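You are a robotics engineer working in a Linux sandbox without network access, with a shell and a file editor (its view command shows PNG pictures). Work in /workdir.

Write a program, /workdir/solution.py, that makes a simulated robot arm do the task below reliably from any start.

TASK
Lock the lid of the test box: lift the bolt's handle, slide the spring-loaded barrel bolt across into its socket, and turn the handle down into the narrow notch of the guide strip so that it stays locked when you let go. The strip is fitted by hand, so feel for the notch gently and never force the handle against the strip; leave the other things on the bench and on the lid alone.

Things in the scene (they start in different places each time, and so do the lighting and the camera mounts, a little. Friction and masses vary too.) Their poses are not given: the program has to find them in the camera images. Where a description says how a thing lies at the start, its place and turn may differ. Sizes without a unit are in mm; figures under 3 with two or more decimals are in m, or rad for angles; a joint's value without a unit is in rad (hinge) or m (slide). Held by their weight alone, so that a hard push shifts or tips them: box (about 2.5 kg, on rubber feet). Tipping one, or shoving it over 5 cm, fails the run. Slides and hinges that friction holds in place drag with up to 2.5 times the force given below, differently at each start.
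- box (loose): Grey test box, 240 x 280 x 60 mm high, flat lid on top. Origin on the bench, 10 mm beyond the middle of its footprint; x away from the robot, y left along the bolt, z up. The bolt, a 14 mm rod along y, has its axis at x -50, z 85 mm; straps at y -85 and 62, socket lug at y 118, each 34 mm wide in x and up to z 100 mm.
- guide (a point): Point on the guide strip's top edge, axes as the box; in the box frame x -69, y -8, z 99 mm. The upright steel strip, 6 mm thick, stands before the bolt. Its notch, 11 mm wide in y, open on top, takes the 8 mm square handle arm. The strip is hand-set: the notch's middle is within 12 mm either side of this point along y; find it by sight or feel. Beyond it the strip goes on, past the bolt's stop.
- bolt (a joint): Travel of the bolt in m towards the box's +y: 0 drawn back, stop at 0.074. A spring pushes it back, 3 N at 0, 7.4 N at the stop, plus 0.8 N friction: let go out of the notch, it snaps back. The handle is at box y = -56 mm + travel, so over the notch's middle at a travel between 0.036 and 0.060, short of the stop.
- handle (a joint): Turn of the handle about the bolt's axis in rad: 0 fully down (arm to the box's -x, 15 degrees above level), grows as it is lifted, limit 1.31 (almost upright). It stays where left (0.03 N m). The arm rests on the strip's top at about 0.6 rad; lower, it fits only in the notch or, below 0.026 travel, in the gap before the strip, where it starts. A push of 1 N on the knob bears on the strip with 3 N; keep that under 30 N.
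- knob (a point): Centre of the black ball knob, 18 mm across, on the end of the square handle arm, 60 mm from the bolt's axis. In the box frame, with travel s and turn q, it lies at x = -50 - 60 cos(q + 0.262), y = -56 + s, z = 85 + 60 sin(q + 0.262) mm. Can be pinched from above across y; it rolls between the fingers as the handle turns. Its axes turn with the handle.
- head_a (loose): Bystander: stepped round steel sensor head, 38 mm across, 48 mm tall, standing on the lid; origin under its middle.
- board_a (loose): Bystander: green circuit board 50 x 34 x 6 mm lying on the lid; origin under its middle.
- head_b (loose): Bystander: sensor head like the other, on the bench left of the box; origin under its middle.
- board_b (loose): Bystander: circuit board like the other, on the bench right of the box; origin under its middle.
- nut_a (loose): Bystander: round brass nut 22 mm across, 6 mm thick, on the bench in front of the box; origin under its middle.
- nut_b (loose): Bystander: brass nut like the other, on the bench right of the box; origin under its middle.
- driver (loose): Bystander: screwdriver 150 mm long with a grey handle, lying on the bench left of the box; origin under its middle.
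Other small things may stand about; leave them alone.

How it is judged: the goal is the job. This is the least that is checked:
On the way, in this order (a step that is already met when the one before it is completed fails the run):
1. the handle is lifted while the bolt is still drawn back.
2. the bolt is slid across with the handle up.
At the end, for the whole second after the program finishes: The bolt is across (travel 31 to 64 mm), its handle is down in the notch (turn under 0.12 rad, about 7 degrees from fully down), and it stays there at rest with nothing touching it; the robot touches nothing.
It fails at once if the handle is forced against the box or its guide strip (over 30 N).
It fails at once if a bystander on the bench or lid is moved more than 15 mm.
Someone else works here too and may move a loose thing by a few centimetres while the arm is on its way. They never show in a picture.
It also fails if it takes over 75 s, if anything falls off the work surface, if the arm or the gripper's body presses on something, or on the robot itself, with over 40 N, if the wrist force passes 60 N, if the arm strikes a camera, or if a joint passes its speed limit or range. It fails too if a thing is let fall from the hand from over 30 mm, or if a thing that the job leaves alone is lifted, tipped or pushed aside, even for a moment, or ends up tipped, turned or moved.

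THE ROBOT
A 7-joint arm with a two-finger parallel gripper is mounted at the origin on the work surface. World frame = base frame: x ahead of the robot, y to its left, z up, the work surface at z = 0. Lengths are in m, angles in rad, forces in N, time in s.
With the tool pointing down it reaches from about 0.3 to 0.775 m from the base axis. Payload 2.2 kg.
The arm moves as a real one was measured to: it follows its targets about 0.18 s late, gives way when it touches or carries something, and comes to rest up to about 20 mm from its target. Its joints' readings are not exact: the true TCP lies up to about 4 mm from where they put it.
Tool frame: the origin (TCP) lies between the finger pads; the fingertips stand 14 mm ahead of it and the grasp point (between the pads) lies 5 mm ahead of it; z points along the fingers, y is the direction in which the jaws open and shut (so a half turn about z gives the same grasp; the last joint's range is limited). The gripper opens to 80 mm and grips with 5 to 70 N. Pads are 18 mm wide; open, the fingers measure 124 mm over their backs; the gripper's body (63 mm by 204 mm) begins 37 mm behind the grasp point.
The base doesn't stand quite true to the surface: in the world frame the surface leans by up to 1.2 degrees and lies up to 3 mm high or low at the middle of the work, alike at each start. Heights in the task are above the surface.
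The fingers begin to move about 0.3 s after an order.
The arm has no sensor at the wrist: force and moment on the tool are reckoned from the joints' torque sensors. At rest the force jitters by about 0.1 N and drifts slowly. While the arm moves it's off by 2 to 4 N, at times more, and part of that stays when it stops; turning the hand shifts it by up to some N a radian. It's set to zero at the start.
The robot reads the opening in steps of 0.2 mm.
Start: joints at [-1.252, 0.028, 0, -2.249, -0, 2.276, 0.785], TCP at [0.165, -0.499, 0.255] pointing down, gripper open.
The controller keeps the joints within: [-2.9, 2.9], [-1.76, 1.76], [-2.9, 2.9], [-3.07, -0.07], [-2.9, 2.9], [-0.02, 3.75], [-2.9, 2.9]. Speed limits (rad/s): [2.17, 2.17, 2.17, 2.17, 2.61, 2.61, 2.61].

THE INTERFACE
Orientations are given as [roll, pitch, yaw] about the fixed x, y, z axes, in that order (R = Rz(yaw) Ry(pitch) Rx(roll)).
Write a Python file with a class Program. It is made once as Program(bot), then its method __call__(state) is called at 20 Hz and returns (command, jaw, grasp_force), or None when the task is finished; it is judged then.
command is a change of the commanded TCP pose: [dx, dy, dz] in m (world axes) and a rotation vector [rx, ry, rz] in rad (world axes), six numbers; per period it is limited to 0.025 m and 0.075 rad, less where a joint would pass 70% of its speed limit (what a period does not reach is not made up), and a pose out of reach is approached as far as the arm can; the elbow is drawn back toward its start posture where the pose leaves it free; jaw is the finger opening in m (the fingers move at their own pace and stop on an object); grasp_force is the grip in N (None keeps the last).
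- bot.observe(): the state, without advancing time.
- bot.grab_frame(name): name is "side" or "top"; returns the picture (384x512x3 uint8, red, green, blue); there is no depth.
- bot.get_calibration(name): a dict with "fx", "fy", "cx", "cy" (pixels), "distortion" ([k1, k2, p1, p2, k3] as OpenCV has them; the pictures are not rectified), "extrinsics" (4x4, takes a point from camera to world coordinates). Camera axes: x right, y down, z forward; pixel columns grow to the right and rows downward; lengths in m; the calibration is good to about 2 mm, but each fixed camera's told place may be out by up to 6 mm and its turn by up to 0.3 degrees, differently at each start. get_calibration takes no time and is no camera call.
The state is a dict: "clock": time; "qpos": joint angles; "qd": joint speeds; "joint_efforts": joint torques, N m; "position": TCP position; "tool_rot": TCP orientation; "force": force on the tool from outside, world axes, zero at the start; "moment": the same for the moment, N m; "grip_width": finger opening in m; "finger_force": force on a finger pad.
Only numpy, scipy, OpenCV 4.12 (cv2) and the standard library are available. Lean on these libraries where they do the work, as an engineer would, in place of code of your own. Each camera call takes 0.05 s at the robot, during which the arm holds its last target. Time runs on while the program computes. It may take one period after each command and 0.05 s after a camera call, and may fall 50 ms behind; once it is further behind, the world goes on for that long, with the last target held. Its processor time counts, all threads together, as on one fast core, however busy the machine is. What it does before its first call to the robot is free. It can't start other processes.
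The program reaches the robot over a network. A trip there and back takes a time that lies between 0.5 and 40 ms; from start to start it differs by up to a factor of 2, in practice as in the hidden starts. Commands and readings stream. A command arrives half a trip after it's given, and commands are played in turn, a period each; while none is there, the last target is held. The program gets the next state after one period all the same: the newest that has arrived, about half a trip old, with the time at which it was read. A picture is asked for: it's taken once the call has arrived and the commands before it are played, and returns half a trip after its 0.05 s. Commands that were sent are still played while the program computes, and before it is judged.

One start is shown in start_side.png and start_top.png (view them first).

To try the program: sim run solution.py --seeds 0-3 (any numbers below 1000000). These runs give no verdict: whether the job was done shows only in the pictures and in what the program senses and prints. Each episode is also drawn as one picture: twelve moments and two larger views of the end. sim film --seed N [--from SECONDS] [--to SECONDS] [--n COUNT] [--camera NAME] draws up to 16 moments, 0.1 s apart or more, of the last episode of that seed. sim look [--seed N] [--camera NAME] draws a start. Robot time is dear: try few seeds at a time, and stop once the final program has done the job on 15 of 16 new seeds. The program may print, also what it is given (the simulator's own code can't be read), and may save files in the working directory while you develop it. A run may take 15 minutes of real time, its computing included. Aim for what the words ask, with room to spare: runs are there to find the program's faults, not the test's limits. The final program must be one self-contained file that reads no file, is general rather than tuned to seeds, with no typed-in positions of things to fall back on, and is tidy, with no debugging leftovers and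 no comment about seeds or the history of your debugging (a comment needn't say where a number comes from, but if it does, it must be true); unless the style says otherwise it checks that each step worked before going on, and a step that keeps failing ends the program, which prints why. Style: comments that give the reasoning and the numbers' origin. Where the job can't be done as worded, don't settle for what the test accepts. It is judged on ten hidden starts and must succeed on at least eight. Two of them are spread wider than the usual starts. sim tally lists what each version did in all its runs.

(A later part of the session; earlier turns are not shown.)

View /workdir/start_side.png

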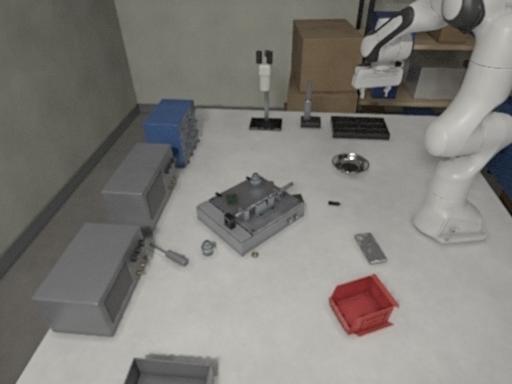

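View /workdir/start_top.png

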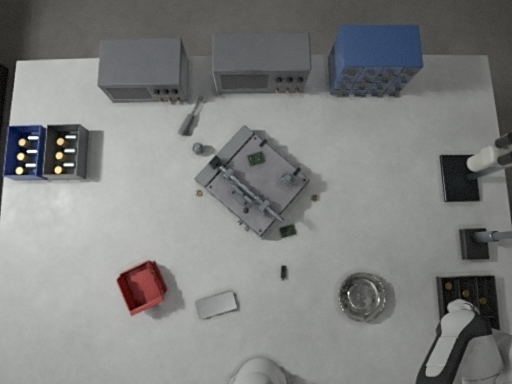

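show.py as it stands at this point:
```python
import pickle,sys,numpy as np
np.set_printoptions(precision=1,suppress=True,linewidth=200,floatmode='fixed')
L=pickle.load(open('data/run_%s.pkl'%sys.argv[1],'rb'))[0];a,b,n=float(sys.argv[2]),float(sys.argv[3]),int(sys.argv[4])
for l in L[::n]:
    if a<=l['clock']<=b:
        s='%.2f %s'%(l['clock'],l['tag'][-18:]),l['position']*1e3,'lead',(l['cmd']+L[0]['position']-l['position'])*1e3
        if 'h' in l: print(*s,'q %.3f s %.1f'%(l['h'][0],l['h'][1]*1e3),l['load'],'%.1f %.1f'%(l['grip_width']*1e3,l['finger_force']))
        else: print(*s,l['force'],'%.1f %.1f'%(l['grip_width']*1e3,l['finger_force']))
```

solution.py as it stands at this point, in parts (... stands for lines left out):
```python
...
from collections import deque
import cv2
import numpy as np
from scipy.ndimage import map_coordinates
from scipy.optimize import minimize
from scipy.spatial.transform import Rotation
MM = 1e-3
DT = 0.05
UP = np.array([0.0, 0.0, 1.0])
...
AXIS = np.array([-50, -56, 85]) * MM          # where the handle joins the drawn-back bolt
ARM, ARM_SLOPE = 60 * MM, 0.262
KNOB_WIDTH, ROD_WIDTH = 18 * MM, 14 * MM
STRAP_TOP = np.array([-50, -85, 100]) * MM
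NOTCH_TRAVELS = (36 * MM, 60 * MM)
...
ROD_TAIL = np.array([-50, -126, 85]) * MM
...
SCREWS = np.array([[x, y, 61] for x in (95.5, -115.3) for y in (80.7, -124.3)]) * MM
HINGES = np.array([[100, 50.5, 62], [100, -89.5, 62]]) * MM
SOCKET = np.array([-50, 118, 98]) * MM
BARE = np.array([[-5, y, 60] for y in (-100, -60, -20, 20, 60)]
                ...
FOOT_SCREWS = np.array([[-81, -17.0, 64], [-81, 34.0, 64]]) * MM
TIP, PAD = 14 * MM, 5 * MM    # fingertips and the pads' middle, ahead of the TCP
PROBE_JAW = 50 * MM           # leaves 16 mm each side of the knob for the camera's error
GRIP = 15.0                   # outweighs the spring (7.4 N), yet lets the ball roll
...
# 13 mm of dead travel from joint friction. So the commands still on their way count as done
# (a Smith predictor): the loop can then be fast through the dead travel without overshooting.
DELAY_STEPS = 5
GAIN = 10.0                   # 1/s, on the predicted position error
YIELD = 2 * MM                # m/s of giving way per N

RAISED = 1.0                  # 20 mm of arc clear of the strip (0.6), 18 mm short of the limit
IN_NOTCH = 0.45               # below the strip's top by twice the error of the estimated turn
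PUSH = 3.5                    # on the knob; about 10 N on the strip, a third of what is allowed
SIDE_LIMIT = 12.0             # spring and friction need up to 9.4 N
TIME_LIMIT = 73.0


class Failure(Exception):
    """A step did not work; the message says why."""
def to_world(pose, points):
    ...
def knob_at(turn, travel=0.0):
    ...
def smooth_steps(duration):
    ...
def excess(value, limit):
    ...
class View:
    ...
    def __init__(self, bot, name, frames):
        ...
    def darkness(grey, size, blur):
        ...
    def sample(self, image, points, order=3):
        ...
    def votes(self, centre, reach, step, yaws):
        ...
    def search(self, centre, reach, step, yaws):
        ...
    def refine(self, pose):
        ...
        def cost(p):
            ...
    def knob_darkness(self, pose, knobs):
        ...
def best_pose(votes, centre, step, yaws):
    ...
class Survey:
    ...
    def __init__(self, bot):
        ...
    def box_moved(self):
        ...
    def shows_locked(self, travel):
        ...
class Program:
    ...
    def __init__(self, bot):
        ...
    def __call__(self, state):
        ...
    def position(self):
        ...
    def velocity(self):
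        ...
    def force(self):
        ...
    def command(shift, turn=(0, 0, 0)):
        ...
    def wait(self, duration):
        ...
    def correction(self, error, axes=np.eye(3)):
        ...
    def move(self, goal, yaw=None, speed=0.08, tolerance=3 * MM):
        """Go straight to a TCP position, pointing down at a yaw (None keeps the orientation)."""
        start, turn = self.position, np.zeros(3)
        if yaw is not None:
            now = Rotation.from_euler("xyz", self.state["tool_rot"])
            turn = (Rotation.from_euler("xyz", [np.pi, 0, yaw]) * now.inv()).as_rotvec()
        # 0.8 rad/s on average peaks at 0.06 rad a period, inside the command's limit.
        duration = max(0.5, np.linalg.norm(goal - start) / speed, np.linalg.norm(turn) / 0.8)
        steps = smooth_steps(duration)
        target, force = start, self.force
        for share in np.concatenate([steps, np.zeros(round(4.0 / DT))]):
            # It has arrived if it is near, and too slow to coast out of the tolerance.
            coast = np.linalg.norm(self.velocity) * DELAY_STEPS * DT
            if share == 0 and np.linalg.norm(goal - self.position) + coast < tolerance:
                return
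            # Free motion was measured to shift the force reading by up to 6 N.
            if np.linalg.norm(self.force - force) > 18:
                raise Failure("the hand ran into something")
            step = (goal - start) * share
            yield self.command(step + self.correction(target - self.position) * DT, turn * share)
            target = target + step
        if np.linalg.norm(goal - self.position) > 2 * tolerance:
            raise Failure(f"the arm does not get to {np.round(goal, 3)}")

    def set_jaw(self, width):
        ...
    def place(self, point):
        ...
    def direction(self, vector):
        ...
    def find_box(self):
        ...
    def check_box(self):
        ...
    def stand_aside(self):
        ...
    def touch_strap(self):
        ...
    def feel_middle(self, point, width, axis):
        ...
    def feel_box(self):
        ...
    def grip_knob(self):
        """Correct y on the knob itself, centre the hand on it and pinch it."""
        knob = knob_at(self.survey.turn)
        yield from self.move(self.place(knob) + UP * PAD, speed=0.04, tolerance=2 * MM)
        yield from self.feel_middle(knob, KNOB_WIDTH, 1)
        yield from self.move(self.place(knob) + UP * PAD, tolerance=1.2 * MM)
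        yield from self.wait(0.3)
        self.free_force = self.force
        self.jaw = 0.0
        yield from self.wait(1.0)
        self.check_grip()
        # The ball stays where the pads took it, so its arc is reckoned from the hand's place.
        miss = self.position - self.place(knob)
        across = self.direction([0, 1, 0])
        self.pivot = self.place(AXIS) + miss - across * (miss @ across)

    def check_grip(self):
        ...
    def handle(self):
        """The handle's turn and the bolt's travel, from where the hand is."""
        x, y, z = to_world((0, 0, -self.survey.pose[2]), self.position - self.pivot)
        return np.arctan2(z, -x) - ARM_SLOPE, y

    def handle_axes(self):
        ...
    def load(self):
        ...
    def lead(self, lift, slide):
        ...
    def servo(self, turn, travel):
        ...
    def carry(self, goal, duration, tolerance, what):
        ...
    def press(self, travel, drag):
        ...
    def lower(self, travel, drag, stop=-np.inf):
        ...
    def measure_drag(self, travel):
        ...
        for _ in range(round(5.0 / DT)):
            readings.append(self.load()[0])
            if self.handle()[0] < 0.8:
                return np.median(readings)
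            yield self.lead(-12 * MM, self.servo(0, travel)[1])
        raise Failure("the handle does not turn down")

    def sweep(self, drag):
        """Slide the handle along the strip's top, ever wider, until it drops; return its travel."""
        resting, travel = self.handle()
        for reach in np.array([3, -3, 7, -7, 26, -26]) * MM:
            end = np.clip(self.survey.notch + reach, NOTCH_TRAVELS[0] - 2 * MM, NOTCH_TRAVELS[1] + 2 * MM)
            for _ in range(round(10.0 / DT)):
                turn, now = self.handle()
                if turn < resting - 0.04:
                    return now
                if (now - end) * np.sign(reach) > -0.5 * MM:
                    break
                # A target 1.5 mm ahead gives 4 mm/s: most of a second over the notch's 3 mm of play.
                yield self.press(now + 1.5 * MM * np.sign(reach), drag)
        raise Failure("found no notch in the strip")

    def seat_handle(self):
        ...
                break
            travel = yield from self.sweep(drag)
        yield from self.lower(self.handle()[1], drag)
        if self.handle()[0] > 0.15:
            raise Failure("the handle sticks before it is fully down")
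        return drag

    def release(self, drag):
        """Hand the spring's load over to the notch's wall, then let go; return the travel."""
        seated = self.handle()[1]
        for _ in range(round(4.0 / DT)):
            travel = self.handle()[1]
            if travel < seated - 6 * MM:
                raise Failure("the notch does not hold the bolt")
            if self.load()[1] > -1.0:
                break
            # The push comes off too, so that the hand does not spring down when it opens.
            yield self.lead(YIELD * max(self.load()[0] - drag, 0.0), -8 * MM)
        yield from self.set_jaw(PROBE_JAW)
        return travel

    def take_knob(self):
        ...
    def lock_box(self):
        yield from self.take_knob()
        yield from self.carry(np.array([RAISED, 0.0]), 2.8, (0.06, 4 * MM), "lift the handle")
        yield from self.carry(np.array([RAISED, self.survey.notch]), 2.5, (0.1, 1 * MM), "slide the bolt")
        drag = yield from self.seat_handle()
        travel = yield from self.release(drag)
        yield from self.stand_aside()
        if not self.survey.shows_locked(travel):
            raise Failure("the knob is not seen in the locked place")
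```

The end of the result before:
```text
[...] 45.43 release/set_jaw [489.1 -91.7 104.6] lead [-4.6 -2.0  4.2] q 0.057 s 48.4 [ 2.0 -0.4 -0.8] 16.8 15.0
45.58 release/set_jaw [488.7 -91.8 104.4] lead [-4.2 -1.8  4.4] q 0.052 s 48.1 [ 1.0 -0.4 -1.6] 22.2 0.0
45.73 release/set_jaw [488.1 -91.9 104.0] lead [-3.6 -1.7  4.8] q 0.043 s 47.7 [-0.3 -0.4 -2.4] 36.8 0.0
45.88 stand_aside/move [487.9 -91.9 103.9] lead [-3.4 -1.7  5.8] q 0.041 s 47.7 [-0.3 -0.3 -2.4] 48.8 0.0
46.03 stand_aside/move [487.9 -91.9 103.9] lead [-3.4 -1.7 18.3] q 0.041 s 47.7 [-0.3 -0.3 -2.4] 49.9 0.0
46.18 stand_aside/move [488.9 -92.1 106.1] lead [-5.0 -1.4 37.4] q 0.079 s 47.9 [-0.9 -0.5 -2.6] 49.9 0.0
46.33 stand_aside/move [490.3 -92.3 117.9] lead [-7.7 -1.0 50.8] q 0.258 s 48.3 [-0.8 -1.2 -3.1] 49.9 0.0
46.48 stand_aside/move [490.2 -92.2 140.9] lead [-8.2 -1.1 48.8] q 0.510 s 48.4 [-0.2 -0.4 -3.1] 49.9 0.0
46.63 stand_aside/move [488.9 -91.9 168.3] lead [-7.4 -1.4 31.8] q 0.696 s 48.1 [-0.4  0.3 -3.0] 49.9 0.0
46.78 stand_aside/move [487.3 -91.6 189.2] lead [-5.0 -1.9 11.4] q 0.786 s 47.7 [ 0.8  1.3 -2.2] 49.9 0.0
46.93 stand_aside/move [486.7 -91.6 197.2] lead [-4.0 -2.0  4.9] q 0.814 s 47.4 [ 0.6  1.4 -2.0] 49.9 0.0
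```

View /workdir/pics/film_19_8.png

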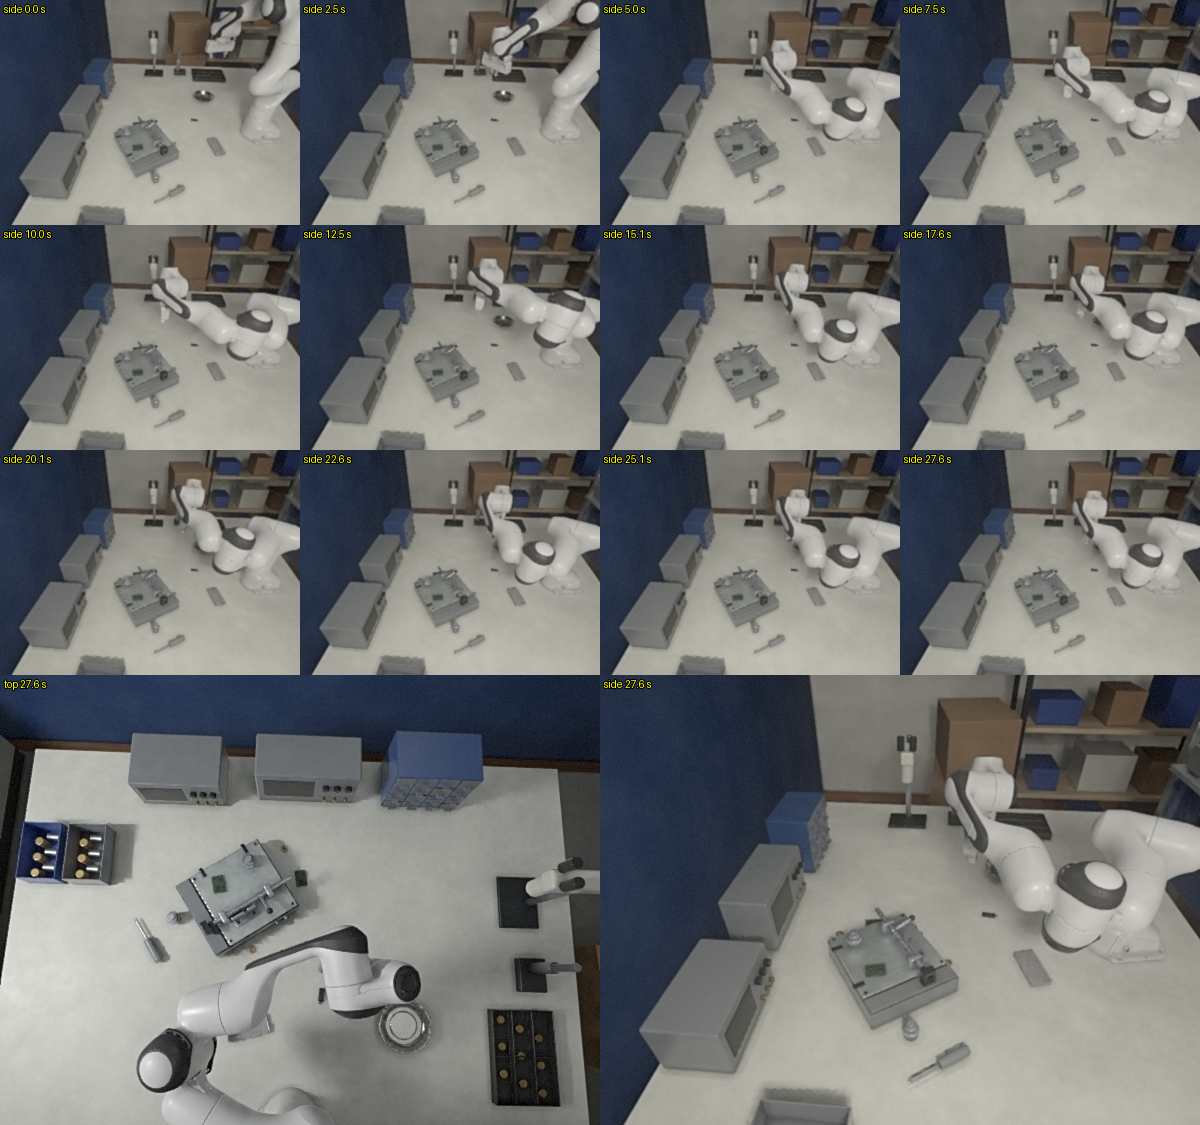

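```bash
cd /workdir; python3 - <<'E'
s=open('solution.py').read()
def rep(a,b):
    global s
    assert s.count(a)==1,a
    s=s.replace(a,b)
rep('''            now = Rotation.from_euler("xyz", self.state["tool_rot"])
            turn = (Rotation.from_euler("xyz", [np.pi, 0, yaw]) * now.inv()).as_rotvec()
''','''            # The shorter way round may run into the last joint's limit. That joint is mid-range
            # at a yaw of about 45 degrees, so yaws are counted within a half turn of that.
            roll, pitch, now = self.state["tool_rot"]
            now = (now + 3 * np.pi / 4) % (2 * np.pi) - 3 * np.pi / 4
            upright = Rotation.from_euler("xyz", [np.pi, 0, now])
            turn = (upright * Rotation.from_euler("xyz", [roll, pitch, now]).inv()).as_rotvec()
            turn[2] = yaw - now
''')
open('solution.py','w').write(s)
E
cat > inj.py <<'E'

_S=Survey
class Survey(_S):
    def __init__(s,b):
        super().__init__(b);print('true sight %.1f'%(s.notch*1e3));s.notch+=INJ*MM
E
(cat solution.py tail.py inj.py; echo INJ=-5) > dev.py; sim run dev.py --seeds 8; python3 show.py 614_175 34 60 4
```

```text
seed 8: ran (52.68 s, 0.31 s of it while the program computed)
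  peaks (forces smoothed over 0.04 s; joint_speed as a share of its limit): {'wrist_N': 11.41, 'joint_speed': 0.45}
  printed:
    true sight 57.4
    The bolt is locked.
    pose [0.615 0.175 0.578] side [-3.  -4.5] turn 0.11 notch 52.4 off [ 3.2  2.2 -4.3] 614_175
    find_box 6.5 feel_box 13.2 grip_knob 10.2 carry 5.6 measure_drag 1.5 lower 5.5 sweep 4.1 release 1.7 stand_aside 2.9
    end q -0.005 s 58.3; load min [-4.9 -8.8 -9.1] max [ 7.3 -0.7  3.1] width 16.8..16.8
seed 8 drawn, picture: /workdir/pics/film_20_8.png
1 run
34.01 carry [584.7 110.6 144.7] lead [-18.7  18.8   1.8] q 1.078 s 16.3 [-2.3 -7.6  2.8] 16.8 15.0
34.21 carry [579.3 116.5 144.5] lead [-19.0  17.5   1.9] q 1.056 s 24.3 [-0.8 -7.9  1.3] 16.8 15.0
34.41 carry [574.0 121.0 143.9] lead [-17.7  18.2   2.5] q 1.021 s 30.9 [ 0.2 -7.1  1.6] 16.8 15.0
34.61 carry [569.9 125.4 143.6] lead [-17.0  18.4   2.9] q 1.005 s 36.8 [ 0.9 -6.7  1.4] 16.8 15.0
34.81 carry [566.7 129.7 143.5] lead [-16.3  17.8   3.0] q 0.999 s 42.2 [ 1.2 -7.1 -0.1] 16.8 15.0
35.01 carry [564.3 133.3 143.5] lead [-15.4  16.9   3.0] q 0.998 s 46.5 [ 1.3 -7.9  0.1] 16.8 15.0
35.21 carry [562.6 135.8 143.5] lead [-14.4  15.5   3.0] q 0.997 s 49.5 [ 1.9 -7.9  0.5] 16.8 15.0
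35.41 carry [561.7 137.1 143.5] lead [-13.8  14.8   3.1] q 0.997 s 51.2 [ 1.7 -8.2  0.4] 16.8 15.0
35.61 andle/measure_drag [561.3 137.7 143.5] lead [-15.0  13.5   2.5] q 0.997 s 51.8 [ 1.6 -8.2  0.7] 16.8 15.0
35.81 andle/measure_drag [560.5 137.6 143.2] lead [-16.1  12.5   2.0] q 0.984 s 52.2 [ 1.9 -8.1  0.8] 16.8 15.0
36.01 andle/measure_drag [558.8 137.2 142.6] lead [-16.2  11.4   1.9] q 0.955 s 52.8 [ 2.8 -7.7  0.7] 16.8 15.0
36.21 andle/measure_drag [557.1 136.7 141.9] lead [-16.0  10.1   1.7] q 0.926 s 53.3 [ 3.4 -7.0  0.6] 16.8 15.0
36.41 andle/measure_drag [555.5 136.3 141.2] lead [-15.8   8.6   1.4] q 0.898 s 53.9 [ 3.6 -6.8  0.2] 16.8 15.0
36.61 andle/measure_drag [554.1 135.6 140.5] lead [-15.7   7.4   1.2] q 0.869 s 54.0 [ 3.4 -6.5 -0.1] 16.8 15.0
36.81 andle/measure_drag [552.6 134.6 139.5] lead [-15.5   6.4   1.0] q 0.836 s 54.0 [ 3.7 -6.3  0.2] 16.8 15.0
37.01 seat_handle/lower [550.9 133.5 138.4] lead [-15.0   5.7   1.1] q 0.799 s 54.0 [ 3.8 -6.0  0.8] 16.8 15.0
37.21 seat_handle/lower [549.2 132.3 137.1] lead [-14.3   5.0   1.3] q 0.759 s 54.0 [ 3.5 -5.6  0.4] 16.8 15.0
37.41 seat_handle/lower [547.6 131.3 135.8] lead [-13.9   4.3   1.3] q 0.722 s 54.0 [ 3.1 -5.5 -0.1] 16.8 15.0
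37.61 seat_handle/lower [546.2 130.1 134.5] lead [-13.8   3.9   1.3] q 0.685 s 53.7 [ 2.5 -5.8 -0.3] 16.8 15.0
37.81 seat_handle/lower [545.0 128.7 133.1] lead [-13.9   3.8   1.3] q 0.647 s 53.2 [ 2.2 -5.0 -0.2] 16.8 15.0
38.01 seat_handle/lower [544.3 128.3 132.4] lead [-14.5   2.8   0.4] q 0.629 s 53.2 [ 2.4 -4.5  0.0] 16.8 15.0
38.21 seat_handle/lower [543.7 127.9 131.8] lead [-15.2   1.9  -0.5] q 0.614 s 53.2 [ 3.3 -4.3 -0.2] 16.8 15.0
38.41 seat_handle/lower [543.2 127.5 131.3] lead [-15.8   0.9  -1.3] q 0.602 s 53.2 [ 4.1 -4.0 -0.1] 16.8 15.0
38.61 seat_handle/lower [542.8 127.2 130.9] lead [-16.2   0.3  -1.9] q 0.591 s 53.1 [ 4.7 -4.1 -0.4] 16.8 15.0
38.81 seat_handle/lower [542.5 127.0 130.6] lead [-16.5  -0.5  -2.5] q 0.583 s 53.1 [ 5.1 -4.0 -0.5] 16.8 15.0
39.01 seat_handle/lower [542.3 126.9 130.4] lead [-16.7  -1.1  -3.0] q 0.578 s 53.1 [ 5.7 -3.7 -0.4] 16.8 15.0
39.21 seat_handle/lower [542.1 126.6 130.1] lead [-16.8  -1.3  -3.2] q 0.570 s 53.0 [ 6.1 -3.2 -0.4] 16.8 15.0
39.41 seat_handle/lower [542.0 126.5 130.0] lead [-16.8  -1.8  -3.5] q 0.568 s 53.0 [ 6.3 -2.9 -0.5] 16.8 15.0
39.61 seat_handle/sweep [541.9 126.3 129.8] lead [-17.5  -1.2  -3.6] q 0.564 s 52.9 [ 6.4 -2.8 -0.6] 16.8 15.0
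39.81 seat_handle/sweep [541.9 126.3 129.8] lead [-18.1  -0.8  -3.9] q 0.563 s 52.9 [ 6.3 -2.8 -0.6] 16.8 15.0
40.01 seat_handle/sweep [541.8 126.2 129.7] lead [-18.9  -0.0  -4.2] q 0.561 s 52.9 [ 6.5 -2.9 -0.7] 16.8 15.0
40.21 seat_handle/sweep [541.7 126.2 129.6] lead [-19.2   0.3  -4.3] q 0.558 s 52.9 [ 6.8 -3.2 -0.9] 16.8 15.0
40.41 seat_handle/sweep [541.6 126.2 129.5] lead [-19.9   1.2  -4.3] q 0.557 s 52.9 [ 7.0 -3.4 -1.1] 16.8 15.0
40.61 seat_handle/sweep [541.6 126.2 129.5] lead [-20.3   1.9  -4.4] q 0.556 s 53.0 [ 7.1 -3.5 -1.2] 16.8 15.0
40.81 seat_handle/sweep [541.5 126.2 129.4] lead [-20.6   2.6  -4.4] q 0.555 s 53.0 [ 7.1 -3.5 -1.4] 16.8 15.0
41.01 seat_handle/sweep [541.5 126.2 129.4] lead [-20.9   3.5  -4.5] q 0.555 s 53.0 [ 7.2 -3.7 -1.4] 16.8 15.0
41.21 seat_handle/sweep [541.5 126.2 129.4] lead [-21.2   4.2  -4.5] q 0.554 s 53.0 [ 7.2 -3.9 -1.3] 16.8 15.0
41.41 seat_handle/sweep [541.5 126.2 129.4] lead [-21.5   5.0  -4.5] q 0.555 s 53.1 [ 7.1 -4.2 -1.4] 16.8 15.0
41.61 seat_handle/sweep [541.4 126.3 129.4] lead [-22.0   5.7  -4.7] q 0.555 s 53.1 [ 6.9 -4.6 -1.4] 16.8 15.0
41.81 seat_handle/sweep [541.4 126.3 129.4] lead [-22.4   6.3  -4.9] q 0.555 s 53.2 [ 6.9 -4.8 -1.3] 16.8 15.0
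42.01 seat_handle/sweep [541.4 126.4 129.4] lead [-22.9   7.0  -5.1] q 0.554 s 53.2 [ 6.9 -5.2 -1.3] 16.8 15.0
42.21 seat_handle/sweep [541.3 126.4 129.4] lead [-23.3   7.6  -5.2] q 0.554 s 53.3 [ 6.9 -5.7 -1.1] 16.8 15.0
42.41 seat_handle/sweep [541.3 126.5 129.3] lead [-23.8   8.2  -5.3] q 0.553 s 53.4 [ 6.9 -6.1 -1.0] 16.8 15.0
42.61 seat_handle/sweep [541.2 126.5 129.3] lead [-24.4   8.8  -5.4] q 0.553 s 53.5 [ 6.9 -6.8 -1.0] 16.8 15.0
42.81 seat_handle/sweep [541.1 126.6 129.3] lead [-24.8   9.4  -5.5] q 0.552 s 53.5 [ 7.0 -7.2 -1.1] 16.8 15.0
43.01 seat_handle/sweep [541.1 126.6 129.3] lead [-25.2  10.1  -5.6] q 0.551 s 53.6 [ 7.1 -7.6 -1.2] 16.8 15.0
43.21 seat_handle/sweep [541.0 126.7 129.2] lead [-25.6  10.8  -5.6] q 0.551 s 53.7 [ 7.0 -8.1 -1.1] 16.8 15.0
43.41 seat_handle/sweep [541.0 126.7 129.2] lead [-26.1  11.4  -5.7] q 0.551 s 53.8 [ 7.0 -8.6 -1.1] 16.8 15.0
43.61 seat_handle/sweep [540.7 127.0 129.1] lead [-26.3  11.9  -5.7] q 0.549 s 54.1 [ 7.0 -8.7 -1.1] 16.8 15.0
43.81 seat_handle/lower [536.3 127.4 126.0] lead [-21.6  10.5  -3.2] q 0.472 s 56.8 [ 4.8 -8.3 -3.1] 16.8 15.0
44.01 seat_handle/lower [530.4 127.7 121.5] lead [-15.7   9.6  -1.4] q 0.367 s 60.4 [ 2.4 -7.8 -4.2] 16.8 15.0
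44.21 seat_handle/lower [530.0 127.6 120.9] lead [-14.7   8.4  -3.6] q 0.355 s 60.5 [ 2.9 -7.5 -4.6] 16.8 15.0
44.41 seat_handle/lower [529.3 127.5 120.1] lead [-13.4   7.2  -5.6] q 0.339 s 60.7 [ 3.0 -7.2 -4.7] 16.8 15.0
44.61 seat_handle/lower [528.3 126.8 118.3] lead [-11.9   6.6  -6.6] q 0.304 s 60.8 [ 2.8 -6.7 -3.8] 16.8 15.0
44.81 seat_handle/lower [527.1 126.0 116.1] lead [-10.2   5.9  -6.8] q 0.261 s 60.8 [ 3.4 -6.2 -2.9] 16.8 15.0
45.01 seat_handle/lower [526.1 125.3 113.8] lead [-9.1  5.2 -6.8] q 0.219 s 60.7 [ 3.2 -5.4 -1.5] 16.8 15.0
45.21 seat_handle/lower [525.5 124.2 111.7] lead [-8.8  4.9 -6.7] q 0.181 s 60.1 [ 3.3 -5.2 -0.6] 16.8 15.0
45.41 seat_handle/lower [525.2 122.9 109.6] lead [-9.1  5.3 -6.8] q 0.144 s 59.2 [ 2.7 -4.8 -0.1] 16.8 15.0
45.61 seat_handle/lower [524.7 122.1 107.5] lead [-9.3  5.5 -6.9] q 0.107 s 58.8 [ 2.1 -4.5 -0.2] 16.8 15.0
45.81 seat_handle/lower [524.1 121.5 105.3] lead [-9.3  5.6 -7.0] q 0.070 s 58.6 [ 2.1 -4.3 -0.2] 16.8 15.0
46.01 seat_handle/lower [523.5 121.0 103.2] lead [-9.2  5.5 -7.2] q 0.034 s 58.6 [ 2.4 -4.7 -0.1] 16.8 15.0
46.21 seat_handle/lower [523.0 120.7 101.0] lead [-9.1  5.3 -7.4] q -0.002 s 58.6 [ 3.2 -4.7 -0.3] 16.8 15.0
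46.41 seat_handle/lower [522.9 120.7 101.0] lead [-9.4  5.0 -8.7] q -0.003 s 58.6 [ 5.4 -4.1  1.0] 16.8 15.0
46.61 seat_handle/lower [522.9 120.7 100.9] lead [-9.6  4.8 -9.2] q -0.005 s 58.6 [ 6.4 -3.8  1.7] 16.8 15.0
46.81 release [522.9 120.7 100.8] lead [-8.7  3.5 -7.8] q -0.005 s 58.5 [ 7.2 -3.5  1.9] 16.8 15.0
47.01 release [523.0 120.6 100.8] lead [-7.8  2.3 -6.1] q -0.006 s 58.5 [ 7.3 -2.8  1.6] 16.8 15.0
47.21 release [523.0 120.5 100.8] lead [-6.7  1.1 -4.6] q -0.006 s 58.4 [ 7.3 -2.2  1.1] 16.8 15.0
47.41 release [523.0 120.5 100.8] lead [-5.5  0.1 -3.2] q -0.005 s 58.3 [ 7.1 -1.6  0.6] 16.8 15.0
47.61 release/set_jaw [523.0 120.4 100.9] lead [-4.7 -0.8 -2.3] q -0.005 s 58.3 [ 6.5 -1.0 -0.1] 16.8 15.0
47.81 release/set_jaw [523.0 120.4 100.9] lead [-4.7 -0.7 -2.3] q -0.005 s 58.2 [ 6.0 -0.5 -0.6] 16.8 15.0
48.01 release/set_jaw [522.1 120.1 100.0] lead [-3.8 -0.5 -1.5] q -0.022 s 58.5 [ 3.8  0.2 -0.7] 22.2 0.0
48.21 release/set_jaw [519.6 119.5  98.0] lead [-1.3  0.1  0.5] q -0.060 s 59.4 [ 0.6  0.8 -1.0] 41.8 0.0
48.41 stand_aside/move [519.5 119.5  97.9] lead [-1.2  0.1  8.2] q -0.062 s 59.4 [ 0.5  0.8 -1.2] 49.9 0.0
48.61 stand_aside/move [519.7 119.6  98.4] lead [-1.5  0.1 34.6] q -0.053 s 59.4 [ 0.1  0.9 -1.2] 49.9 0.0
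48.81 stand_aside/move [520.5 119.9 113.2] lead [-3.0 -0.5 56.5] q 0.161 s 59.2 [-2.2  0.8 -1.0] 49.9 0.0
49.01 stand_aside/move [520.6 120.2 150.0] lead [-3.7 -1.3 44.6] q 0.543 s 59.5 [-2.5 -0.1 -1.4] 49.9 0.0
49.21 stand_aside/move [518.9 120.1 184.3] lead [-1.4 -1.5 16.0] q 0.736 s 60.3 [-1.0  1.0 -1.9] 49.9 0.0
49.41 stand_aside/move [518.0 120.0 196.2] lead [ 0.3 -1.6  6.5] q 0.781 s 60.7 [-0.3  1.8 -1.0] 49.9 0.0
49.61 stand_aside/move [517.7 119.8 196.1] lead [ -6.2 -19.1   6.1] q 0.778 s 60.6 [-0.2  2.5 -2.2] 49.9 0.0
49.81 stand_aside/move [518.0 110.6 195.3] lead [-24.4 -52.9  11.7] q 0.743 s 52.8 [ 1.6  3.8 -2.3] 49.9 0.0
50.01 stand_aside/move [509.3  70.7 195.6] lead [-41.9 -70.2  18.4] q 0.579 s 24.1 [ 1.3  2.6 -2.7] 49.9 0.0
50.21 stand_aside/move [487.5  10.7 202.8] lead [-47.0 -71.2  15.6] q 0.403 s -14.2 [-0.2  1.6 -2.4] 49.9 0.0
50.41 stand_aside/move [458.9 -53.3 210.9] lead [-40.5 -64.7  10.6] q 0.280 s -52.2 [ 0.0  2.4 -1.9] 49.9 0.0
50.61 stand_aside/move [ 431.6 -112.3  215.2] lead [-28.0 -51.8   8.4] q 0.196 s -86.6 [ 1.2  0.5 -1.3] 49.9 0.0
50.81 stand_aside/move [ 412.4 -160.1  217.7] lead [-14.3 -26.6   7.2] q 0.147 s -116.1 [-0.2  1.5 -2.2] 49.9 0.0
51.01 stand_aside/move [ 401.7 -185.4  217.7] lead [-3.2 -9.1  8.6] q 0.121 s -131.5 [-1.3  0.2 -0.6] 49.9 0.0
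51.21 stand_aside/move [ 399.0 -191.6  217.9] lead [  0.6 -10.6   9.4] q 0.116 s -135.2 [-2.0  1.0 -1.5] 49.9 0.0
```

```bash
cd /workdir; cat > fin.py <<'E'
from solution import *
import pickle,sys
class B:
    def __init__(s,ims,cal):s.ims=list(ims);s.cal=cal
    def get_calibration(s,n):return s.cal[n]
    def grab_frame(s,n):return s.ims.pop(0)[2]
out=[]
for k in sys.argv[1:]:
    L,ims,cal=pickle.load(open('data/run_%s.pkl'%k,'rb'))
    i0=max(i for i in range(len(ims)-5) if [x[1] for x in ims[i:i+6]]==['top']*3+['side']*3)
    s=Survey(B(ims[i0:],cal));row=[];txt=''
    for v in (View(B(ims[i0:],cal),'top',3),View(B(ims[-2:],cal),'top',2)):
        p=v.refine(s.pose);x,y=np.meshgrid(np.arange(-115,-95,.25),np.arange(-65,15,.25),indexing='ij')
        K=np.dstack([x,y,x*0+(100.5 if row else knob_at(s.turn)[2]*1e3)]).reshape(-1,3)*MM;d=v.knob_darkness(p,K)
        txt+=' box %s knob %s'%(((p-s.pose)*1e3).round(1),(K[d.argmax(),:2]*1e3+[0,56]).round(1))
    
        x,y=np.meshgrid(np.arange(120,-140,-1.),np.arange(150,-170,-1.),indexing='ij')
        im=(ims[-1] if row else ims[i0])[2];W=to_world(p,np.dstack([x,y,x*0+95]).reshape(-1,3)*MM)
        row.append(np.dstack([v.sample(im[...,c].astype(float),W,1).reshape(x.shape) for c in(2,1,0)]))
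    print(k,'sight %.1f'%(s.notch*1e3),txt);out.append(np.vstack(row))
out+=[out[0]*0]*(-len(out)%min(len(out),6))
cv2.imwrite('z.png',(np.vstack([np.hstack(out[i:i+6]) for i in range(0,len(out),6)])*1.3).clip(0,255).astype(np.uint8))
E
python3 fin.py 627_-26 587_58 588_-128 629_-74 614_175; python3 show.py 614_175 20 34 4
```

View /workdir/z.png

```text
627_-26 sight 51.0  box [0. 0. 0.] knob [-103.    -0.8] box [-0.1  0.5  0.5] knob [-108.   47.]
587_58 sight 53.8  box [0. 0. 0.] knob [-102.    -0.5] box [-0.3  0.4  0.3] knob [-108.2   51.2]
588_-128 sight 48.6  box [-0.   0.   0.1] knob [-105.8    0.5] box [ 0.1  1.2 -4.3] knob [-106.5   46.8]
629_-74 sight 40.0  box [0. 0. 0.] knob [-100.5   -0.2] box [ 0.1  0.1 -0.8] knob [-108.    37.8]
614_175 sight 57.4  box [0. 0. 0.] knob [-106.    -0.8] box [-1.8  0.9 -5.7] knob [-107.8   54.5]
20.01 nob/grip_knob/move [558.7  71.8 145.4] lead [-2.9  1.0 -5.7] [9.1 4.8 0.1] 49.9 0.0
20.21 nob/grip_knob/move [556.3  71.8 141.4] lead [  1.6   1.2 -15.7] [8.9 5.1 1.1] 49.9 0.0
20.41 nob/grip_knob/move [556.1  70.9 131.0] lead [  3.7   2.5 -17.0] [8.8 2.9 0.8] 49.9 0.0
20.61 nob/grip_knob/move [555.7  71.1 116.1] lead [ 6.5  3.0 -6.0] [ 8.9  4.2 -0.0] 49.9 0.0
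20.81 nob/grip_knob/move [555.1  71.6 108.3] lead [9.7 2.6 2.0] [8.4 4.6 0.2] 49.9 0.0
21.01 nob/grip_knob/move [556.7  72.0 109.1] lead [9.5 2.2 0.1] [7.7 4.4 0.3] 49.9 0.0
21.21 nob/grip_knob/move [558.6  72.3 109.6] lead [ 8.1  1.8 -1.8] [ 7.3  3.8 -0.3] 49.9 0.0
21.41 nob/grip_knob/move [558.8  72.3 108.1] lead [ 8.2  1.6 -0.3] [ 7.9  4.0 -0.2] 49.9 0.0
21.61 b/feel_middle/wait [559.3  72.4 107.3] lead [7.8 1.3 0.5] [ 7.9  3.9 -0.5] 49.9 0.0
21.81 b/feel_middle/wait [559.6  72.5 107.4] lead [7.5 1.3 0.4] [ 7.9  3.9 -0.3] 49.9 0.0
22.01 p_knob/feel_middle [559.6  72.7 107.4] lead [7.5 1.1 0.4] [ 7.7  3.5 -0.1] 49.9 0.0
22.21 p_knob/feel_middle [559.6  72.8 107.3] lead [7.5 1.0 0.4] [ 7.5  3.4 -0.1] 49.7 0.0
22.41 p_knob/feel_middle [559.6  72.8 107.3] lead [7.5 1.0 0.5] [ 7.5  3.5 -0.1] 47.2 0.0
22.61 p_knob/feel_middle [559.7  72.8 107.3] lead [7.4 1.0 0.5] [ 7.6  3.4 -0.1] 44.5 0.0
22.81 p_knob/feel_middle [559.7  72.8 107.2] lead [7.4 1.0 0.5] [ 7.6  3.5 -0.0] 42.0 0.0
23.01 p_knob/feel_middle [559.7  72.8 107.2] lead [7.4 1.0 0.5] [7.5 3.4 0.1] 39.3 0.0
23.21 p_knob/feel_middle [559.7  72.8 107.2] lead [7.4 1.0 0.6] [7.6 3.5 0.1] 36.8 0.0
23.41 p_knob/feel_middle [559.7  72.8 107.2] lead [7.4 1.0 0.6] [7.5 3.5 0.0] 34.3 0.0
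23.61 p_knob/feel_middle [559.7  72.8 107.2] lead [7.4 1.0 0.6] [7.5 3.4 0.0] 31.6 0.0
23.81 p_knob/feel_middle [559.7  72.8 107.2] lead [7.4 1.0 0.6] [7.5 3.4 0.0] 29.1 0.0
24.01 p_knob/feel_middle [559.7  72.8 107.2] lead [7.4 1.0 0.6] [7.4 3.4 0.1] 26.3 0.0
24.21 p_knob/feel_middle [559.7  72.8 107.2] lead [7.4 1.0 0.6] [ 7.5  3.4 -0.0] 23.8 0.0
24.41 nob/grip_knob/move [559.7  72.9 107.1] lead [7.4 0.9 0.6] [6.7 3.7 0.3] 21.1 0.5
24.61 nob/grip_knob/move [559.5  74.2 107.1] lead [ 7.1 -0.9  0.9] [5.9 3.5 1.2] 18.6 1.0
24.81 nob/grip_knob/move [559.5  74.1 107.0] lead [ 6.4 -0.8  1.2] [8.3 3.2 0.4] 22.7 0.0
25.01 nob/grip_knob/move [559.7  72.1 107.0] lead [5.4 2.5 1.5] [9.3 4.2 0.3] 27.0 0.0
25.21 nob/grip_knob/move [559.6  73.1 107.0] lead [4.8 1.6 1.8] [9.4 3.7 0.4] 27.0 0.0
25.41 nob/grip_knob/move [559.5  74.1 107.0] lead [4.3 0.5 2.1] [9.5 3.3 0.4] 27.0 0.0
25.61 nob/grip_knob/move [559.5  74.1 107.0] lead [3.7 0.5 2.4] [9.5 3.2 0.4] 27.0 0.0
25.81 nob/grip_knob/move [559.5  73.9 107.0] lead [3.0 0.6 2.7] [9.4 3.3 0.4] 27.0 0.0
26.01 nob/grip_knob/move [559.5  74.0 107.0] lead [2.4 0.5 3.0] [9.4 3.2 0.5] 27.0 0.0
26.21 nob/grip_knob/move [559.5  74.0 107.0] lead [1.8 0.3 3.2] [9.4 3.2 0.4] 27.0 0.0
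26.41 nob/grip_knob/move [559.5  74.0 107.0] lead [1.1 0.3 3.5] [9.5 3.2 0.5] 27.0 0.0
26.61 nob/grip_knob/move [559.5  74.0 107.0] lead [0.5 0.2 3.8] [9.5 3.2 0.5] 27.0 0.0
26.81 nob/grip_knob/move [559.5  74.0 107.0] lead [-0.1  0.1  4.1] [9.4 3.3 0.5] 27.0 0.0
27.01 nob/grip_knob/move [559.5  74.0 107.0] lead [-0.7  0.0  4.4] [9.4 3.2 0.5] 27.0 0.0
27.21 nob/grip_knob/move [559.5  74.0 107.0] lead [-1.4 -0.0  4.7] [9.4 3.3 0.5] 27.0 0.0
27.41 nob/grip_knob/move [559.5  74.0 107.0] lead [-2.0 -0.1  5.0] [9.4 3.3 0.5] 27.0 0.0
27.61 nob/grip_knob/move [559.5  74.0 106.9] lead [-2.6 -0.2  5.3] [9.5 3.3 0.4] 27.0 0.0
27.81 nob/grip_knob/move [559.5  74.0 106.9] lead [-3.2 -0.3  5.7] [9.4 3.3 0.4] 27.0 0.0
28.01 nob/grip_knob/move [559.5  74.0 106.9] lead [-3.9 -0.3  6.0] [9.4 3.3 0.5] 27.0 0.0
28.21 nob/grip_knob/move [559.3  74.0 106.8] lead [-4.3 -0.4  6.5] [9.4 3.2 0.6] 27.0 0.0
28.41 nob/grip_knob/move [559.0  74.0 106.6] lead [-4.3 -0.4  7.2] [9.3 3.5 0.7] 27.0 0.0
28.61 nob/grip_knob/wait [559.0  74.0 106.6] lead [-4.5 -0.4  7.6] [9.4 3.3 0.8] 27.0 0.0
28.81 nob/grip_knob/wait [558.9  74.0 106.7] lead [-4.4 -0.4  7.5] [9.3 3.3 0.5] 27.0 0.0
29.01 nob/grip_knob/wait [558.8  74.0 106.8] lead [-4.4 -0.4  7.4] [9.3 3.3 0.6] 27.0 0.0
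29.21 nob/grip_knob/wait [558.8  74.0 106.8] lead [-4.4 -0.4  7.4] [9.3 3.3 0.5] 27.0 0.0
29.41 nob/grip_knob/wait [558.4  74.4 106.8] lead [-4.0 -0.9  7.4] [10.8  2.3 -0.9] 16.8 15.0
29.61 nob/grip_knob/wait [558.5  74.3 106.8] lead [-4.0 -0.8  7.4] [10.5  3.3 -0.9] 16.8 15.0
29.81 nob/grip_knob/wait [558.5  74.3 106.8] lead [-4.0 -0.8  7.4] [10.5  3.2 -0.9] 16.8 15.0
30.01 carry [558.5  74.3 106.8] lead [-3.8 -0.6  7.8] q 0.110 s 0.3 [-1.1 -0.7 -1.4] 16.8 15.0
30.21 carry [558.5  74.3 106.8] lead [-3.1 -0.2  9.5] q 0.110 s 0.3 [-1.1 -0.8 -1.3] 16.8 15.0
30.41 carry [558.5  74.3 106.9] lead [-1.8  0.6 13.0] q 0.111 s 0.3 [-1.4 -0.9 -1.4] 16.8 15.0
30.61 carry [559.1  74.7 108.4] lead [-0.6  1.3 16.1] q 0.140 s 0.3 [-2.0 -0.7 -1.5] 16.8 15.0
30.81 carry [560.3  75.6 111.8] lead [ 0.7  2.0 17.9] q 0.201 s 0.4 [-3.3 -1.2 -2.9] 16.8 15.0
31.01 carry [561.8  76.6 115.2] lead [ 2.9  3.3 19.8] q 0.265 s 0.3 [-4.3 -1.7 -4.5] 16.8 15.0
31.21 carry [564.2  78.0 119.8] lead [ 4.6  4.4 20.2] q 0.355 s 0.3 [-4.6 -1.3 -4.3] 16.8 15.0
31.41 carry [567.5  80.0 124.8] lead [ 5.5  5.1 19.3] q 0.460 s 0.2 [-4.3 -1.3 -4.0] 16.8 15.0
31.61 carry [570.8  82.1 129.2] lead [ 6.6  5.9 18.6] q 0.557 s 0.1 [-3.8 -1.2 -4.3] 16.8 15.0
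31.81 carry [574.6  84.6 133.5] lead [ 7.3  6.4 16.2] q 0.660 s 0.1 [-2.9 -1.6 -7.0] 16.8 15.0
32.01 carry [577.8  86.6 136.6] lead [ 9.2  7.7 13.5] q 0.740 s 0.0 [-3.4 -2.8 -9.0] 16.8 15.0
32.21 carry [580.7  88.4 138.9] lead [10.7  8.8 11.3] q 0.808 s -0.1 [-3.3 -1.8 -6.8] 16.8 15.0
32.41 carry [584.2  90.6 141.1] lead [10.4  8.8  8.8] q 0.884 s -0.1 [-2.9 -1.4 -5.1] 16.8 15.0
32.61 carry [587.1  92.5 142.6] lead [9.0 8.1 6.8] q 0.945 s -0.2 [-4.4 -1.0 -3.7] 16.8 15.0
32.81 carry [589.0  93.7 143.4] lead [6.1 6.8 4.7] q 0.983 s -0.2 [-4.7 -0.9 -2.6] 16.8 15.0
33.01 carry [589.2  93.8 143.5] lead [4.7 8.6 4.2] q 0.987 s -0.2 [-4.8 -1.2 -2.0] 16.8 15.0
33.21 carry [589.2  94.0 143.5] lead [ 1.7 12.0  3.6] q 0.988 s -0.0 [-4.8 -2.1 -1.8] 16.8 15.0
33.41 carry [589.1  94.4 143.5] lead [-2.7 17.5  3.3] q 0.990 s 0.3 [-4.9 -3.8 -1.2] 16.8 15.0
33.61 carry [588.7  97.4 143.7] lead [-8.0 21.3  2.9] q 1.012 s 3.1 [-4.8 -5.0  2.2] 16.8 15.0
33.81 carry [587.8 104.1 144.5] lead [-14.6  20.1   2.0] q 1.060 s 9.2 [-4.4 -6.5  2.9] 16.8 15.0
```

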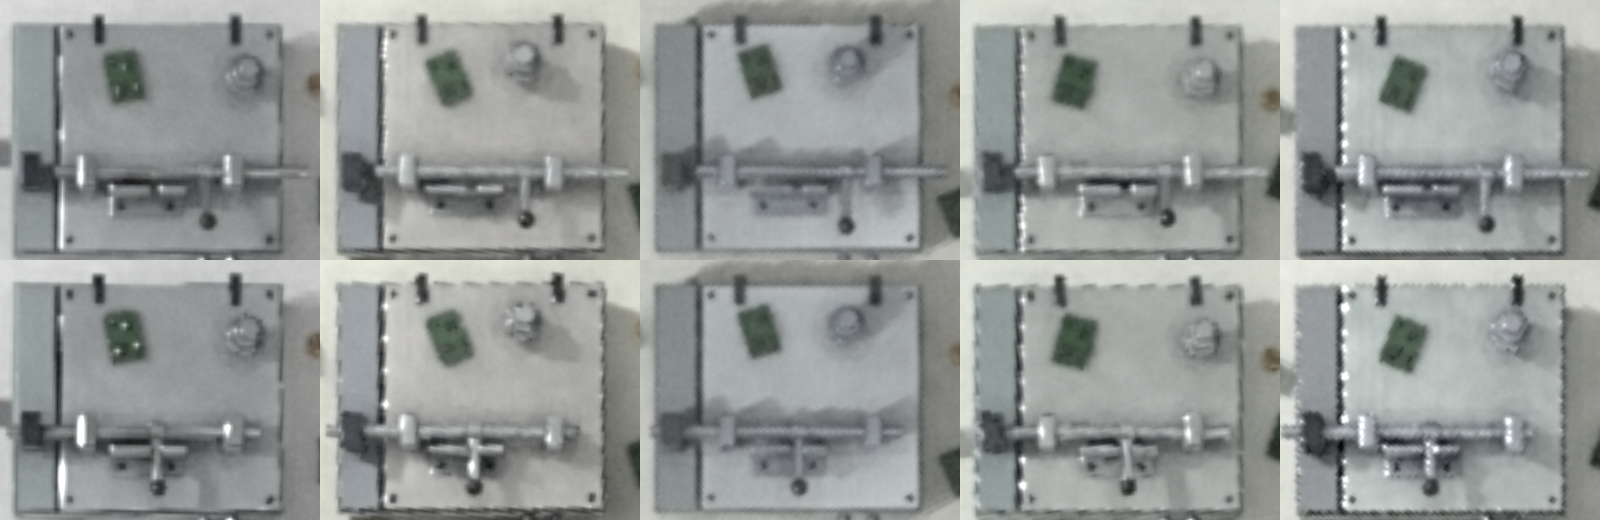

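```bash
cd /workdir; python3 - <<'E'
s=open('solution.py').read()
def rep(a,b):
    global s
    assert s.count(a)==1,a
    s=s.replace(a,b)
rep('''        yield from self.move(self.place(knob) + UP * PAD, tolerance=1.2 * MM)
''','''        across = self.direction([0, 1, 0])
        middle = self.position + across * ((self.place(knob) - self.position) @ across)
        yield from self.move(middle, tolerance=1.5 * MM)
''')
rep('''        across = self.direction([0, 1, 0])
        self.pivot''','''        self.pivot''')
rep("RAISED, 0.0]), 2.8,","RAISED, 0.0]), 4.0,")
a=s.index('    def sweep(');b=s.index('    def release(')
s=s[:a]+'''    def sweep(self, ends, drag, pull):
        """Slide the lightly pressed handle to each travel in turn, until it drops.

        Returns the travel at which to go on lowering, or None if the handle did not drop.
        """
        resting = self.handle()[0]
        for end in ends:
            way = np.sign(end - self.handle()[1])
            for _ in range(round(12.0 / DT)):
                turn, travel = self.handle()
                # It drops as its corner clears the notch's edge; the middle is 2 mm further on.
                if turn < resting - DROP:
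                    return travel + way * 2 * MM
                # Friction on the strip adds to the pull going out, and all friction turns round
                # coming back (6 to 9 N). Anything more is a wall of the notch.
                extra = (pull - self.load()[1]) * way
                if (travel - end) * way > 0 or extra > (5.0 if way > 0 else 11.0):
                    break
                # A target 1.5 mm ahead gives 4 mm/s: most of a second over the notch's play.
                yield self.press(travel + way * 1.5 * MM, drag)
        return None

    def seat_handle(self):
        """Turn the handle down through the notch to its stop; return its drag."""
        pull = self.load()[1]    # what it takes to slide the bolt out, with the reading's error
        travel = self.survey.notch
        drag = yield from self.measure_drag(travel)
        # The box may creep 2 mm under the spring's load, so search a little past the range.
        search = np.clip(travel + np.array([4, -4, 9, -9, 30, -30]) * MM,
                         NOTCH_TRAVELS[0] - 2 * MM, NOTCH_TRAVELS[1] + 4 * MM)
        for _ in range(6):
            if self.handle()[0] > IN_NOTCH:
                yield from self.lower(travel, drag, stop=IN_NOTCH)
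            if self.handle()[0] > IN_NOTCH:
                travel = yield from self.sweep(search, drag, pull)
                if travel is None:
                    raise Failure("found no notch in the strip")
                continue
            yield from self.lower(self.handle()[1], drag)
            turn, travel = self.handle()
            if turn < TURN_ERROR:
                return drag
            # It is either rubbing on a wall, and a wiggle frees it, or it is down after all.
            freed = yield from self.sweep(travel + np.array([1.5, -1.5]) * MM, drag, pull)
            if freed is None and self.handle()[0] < 2 * TURN_ERROR:
                return drag
        raise Failure("the handle sticks before it is fully down")

'''+s[b:]
rep('''IN_NOTCH = 0.45               # below the strip's top by twice the error of the estimated turn
''','''TURN_ERROR = 0.06             # the most that the turn seen by the cameras was measured to be off
IN_NOTCH = 0.42               # pressed on the strip, the handle was measured to sink to 0.55
DROP = 0.04                   # 2.4 mm at the knob; it sinks half that while sliding on the strip
''')
open('solution.py','w').write(s)
E
(cat solution.py tail.py inj.py; echo INJ=7) > dev.py; sim run dev.py --seeds 3;(cat solution.py tail.py inj.py; echo INJ=-8) > dev.py; sim run dev.py --seeds 4
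```

```text
seed 3: ran (56.98 s, 0.33 s of it while the program computed)
  peaks (forces smoothed over 0.04 s; joint_speed as a share of its limit): {'wrist_N': 10.65, 'joint_speed': 0.47}
  printed:
    true sight 38.8
    The bolt is locked.
    pose [0.545 0.    0.346] side [0.  1.5] turn 0.15 notch 45.8 off [ 0.5  3.5 -4.4] 544_0
    find_box 6.1 feel_box 13.6 grip_knob 7.1 carry 6.7 measure_drag 1.6 lower 5.4 sweep 10.5 release 1.7 stand_aside 2.8
    end q 0.015 s 37.6; load min [ -3.8 -10.   -5.9] max [7.9 1.5 4.1] width 16.8..16.8
seed 3 drawn, picture: /workdir/pics/film_21_3.png
1 run
seed 4: ran (66.03 s, 0.33 s of it while the program computed)
  peaks (forces smoothed over 0.04 s; joint_speed as a share of its limit): {'wrist_N': 12.37, 'joint_speed': 0.47}
  printed:
    true sight 50.6
    The bolt is locked.
    pose [ 0.681  0.046 -0.257] side [0.  1.5] turn 0.18 notch 42.6 off [ 5.3 -2.2 -4.6] 680_45
    find_box 5.5 feel_box 12.8 grip_knob 6.9 carry 6.7 measure_drag 2.4 lower 5.8 sweep 17.4 release 3.8 stand_aside 3.1
    end q 0.061 s 49.3; load min [ -5.2 -11.2  -5.5] max [6.9 0.4 3.9] width 16.8..16.8
seed 4 drawn, picture: /workdir/pics/film_22_4.png
1 run
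```

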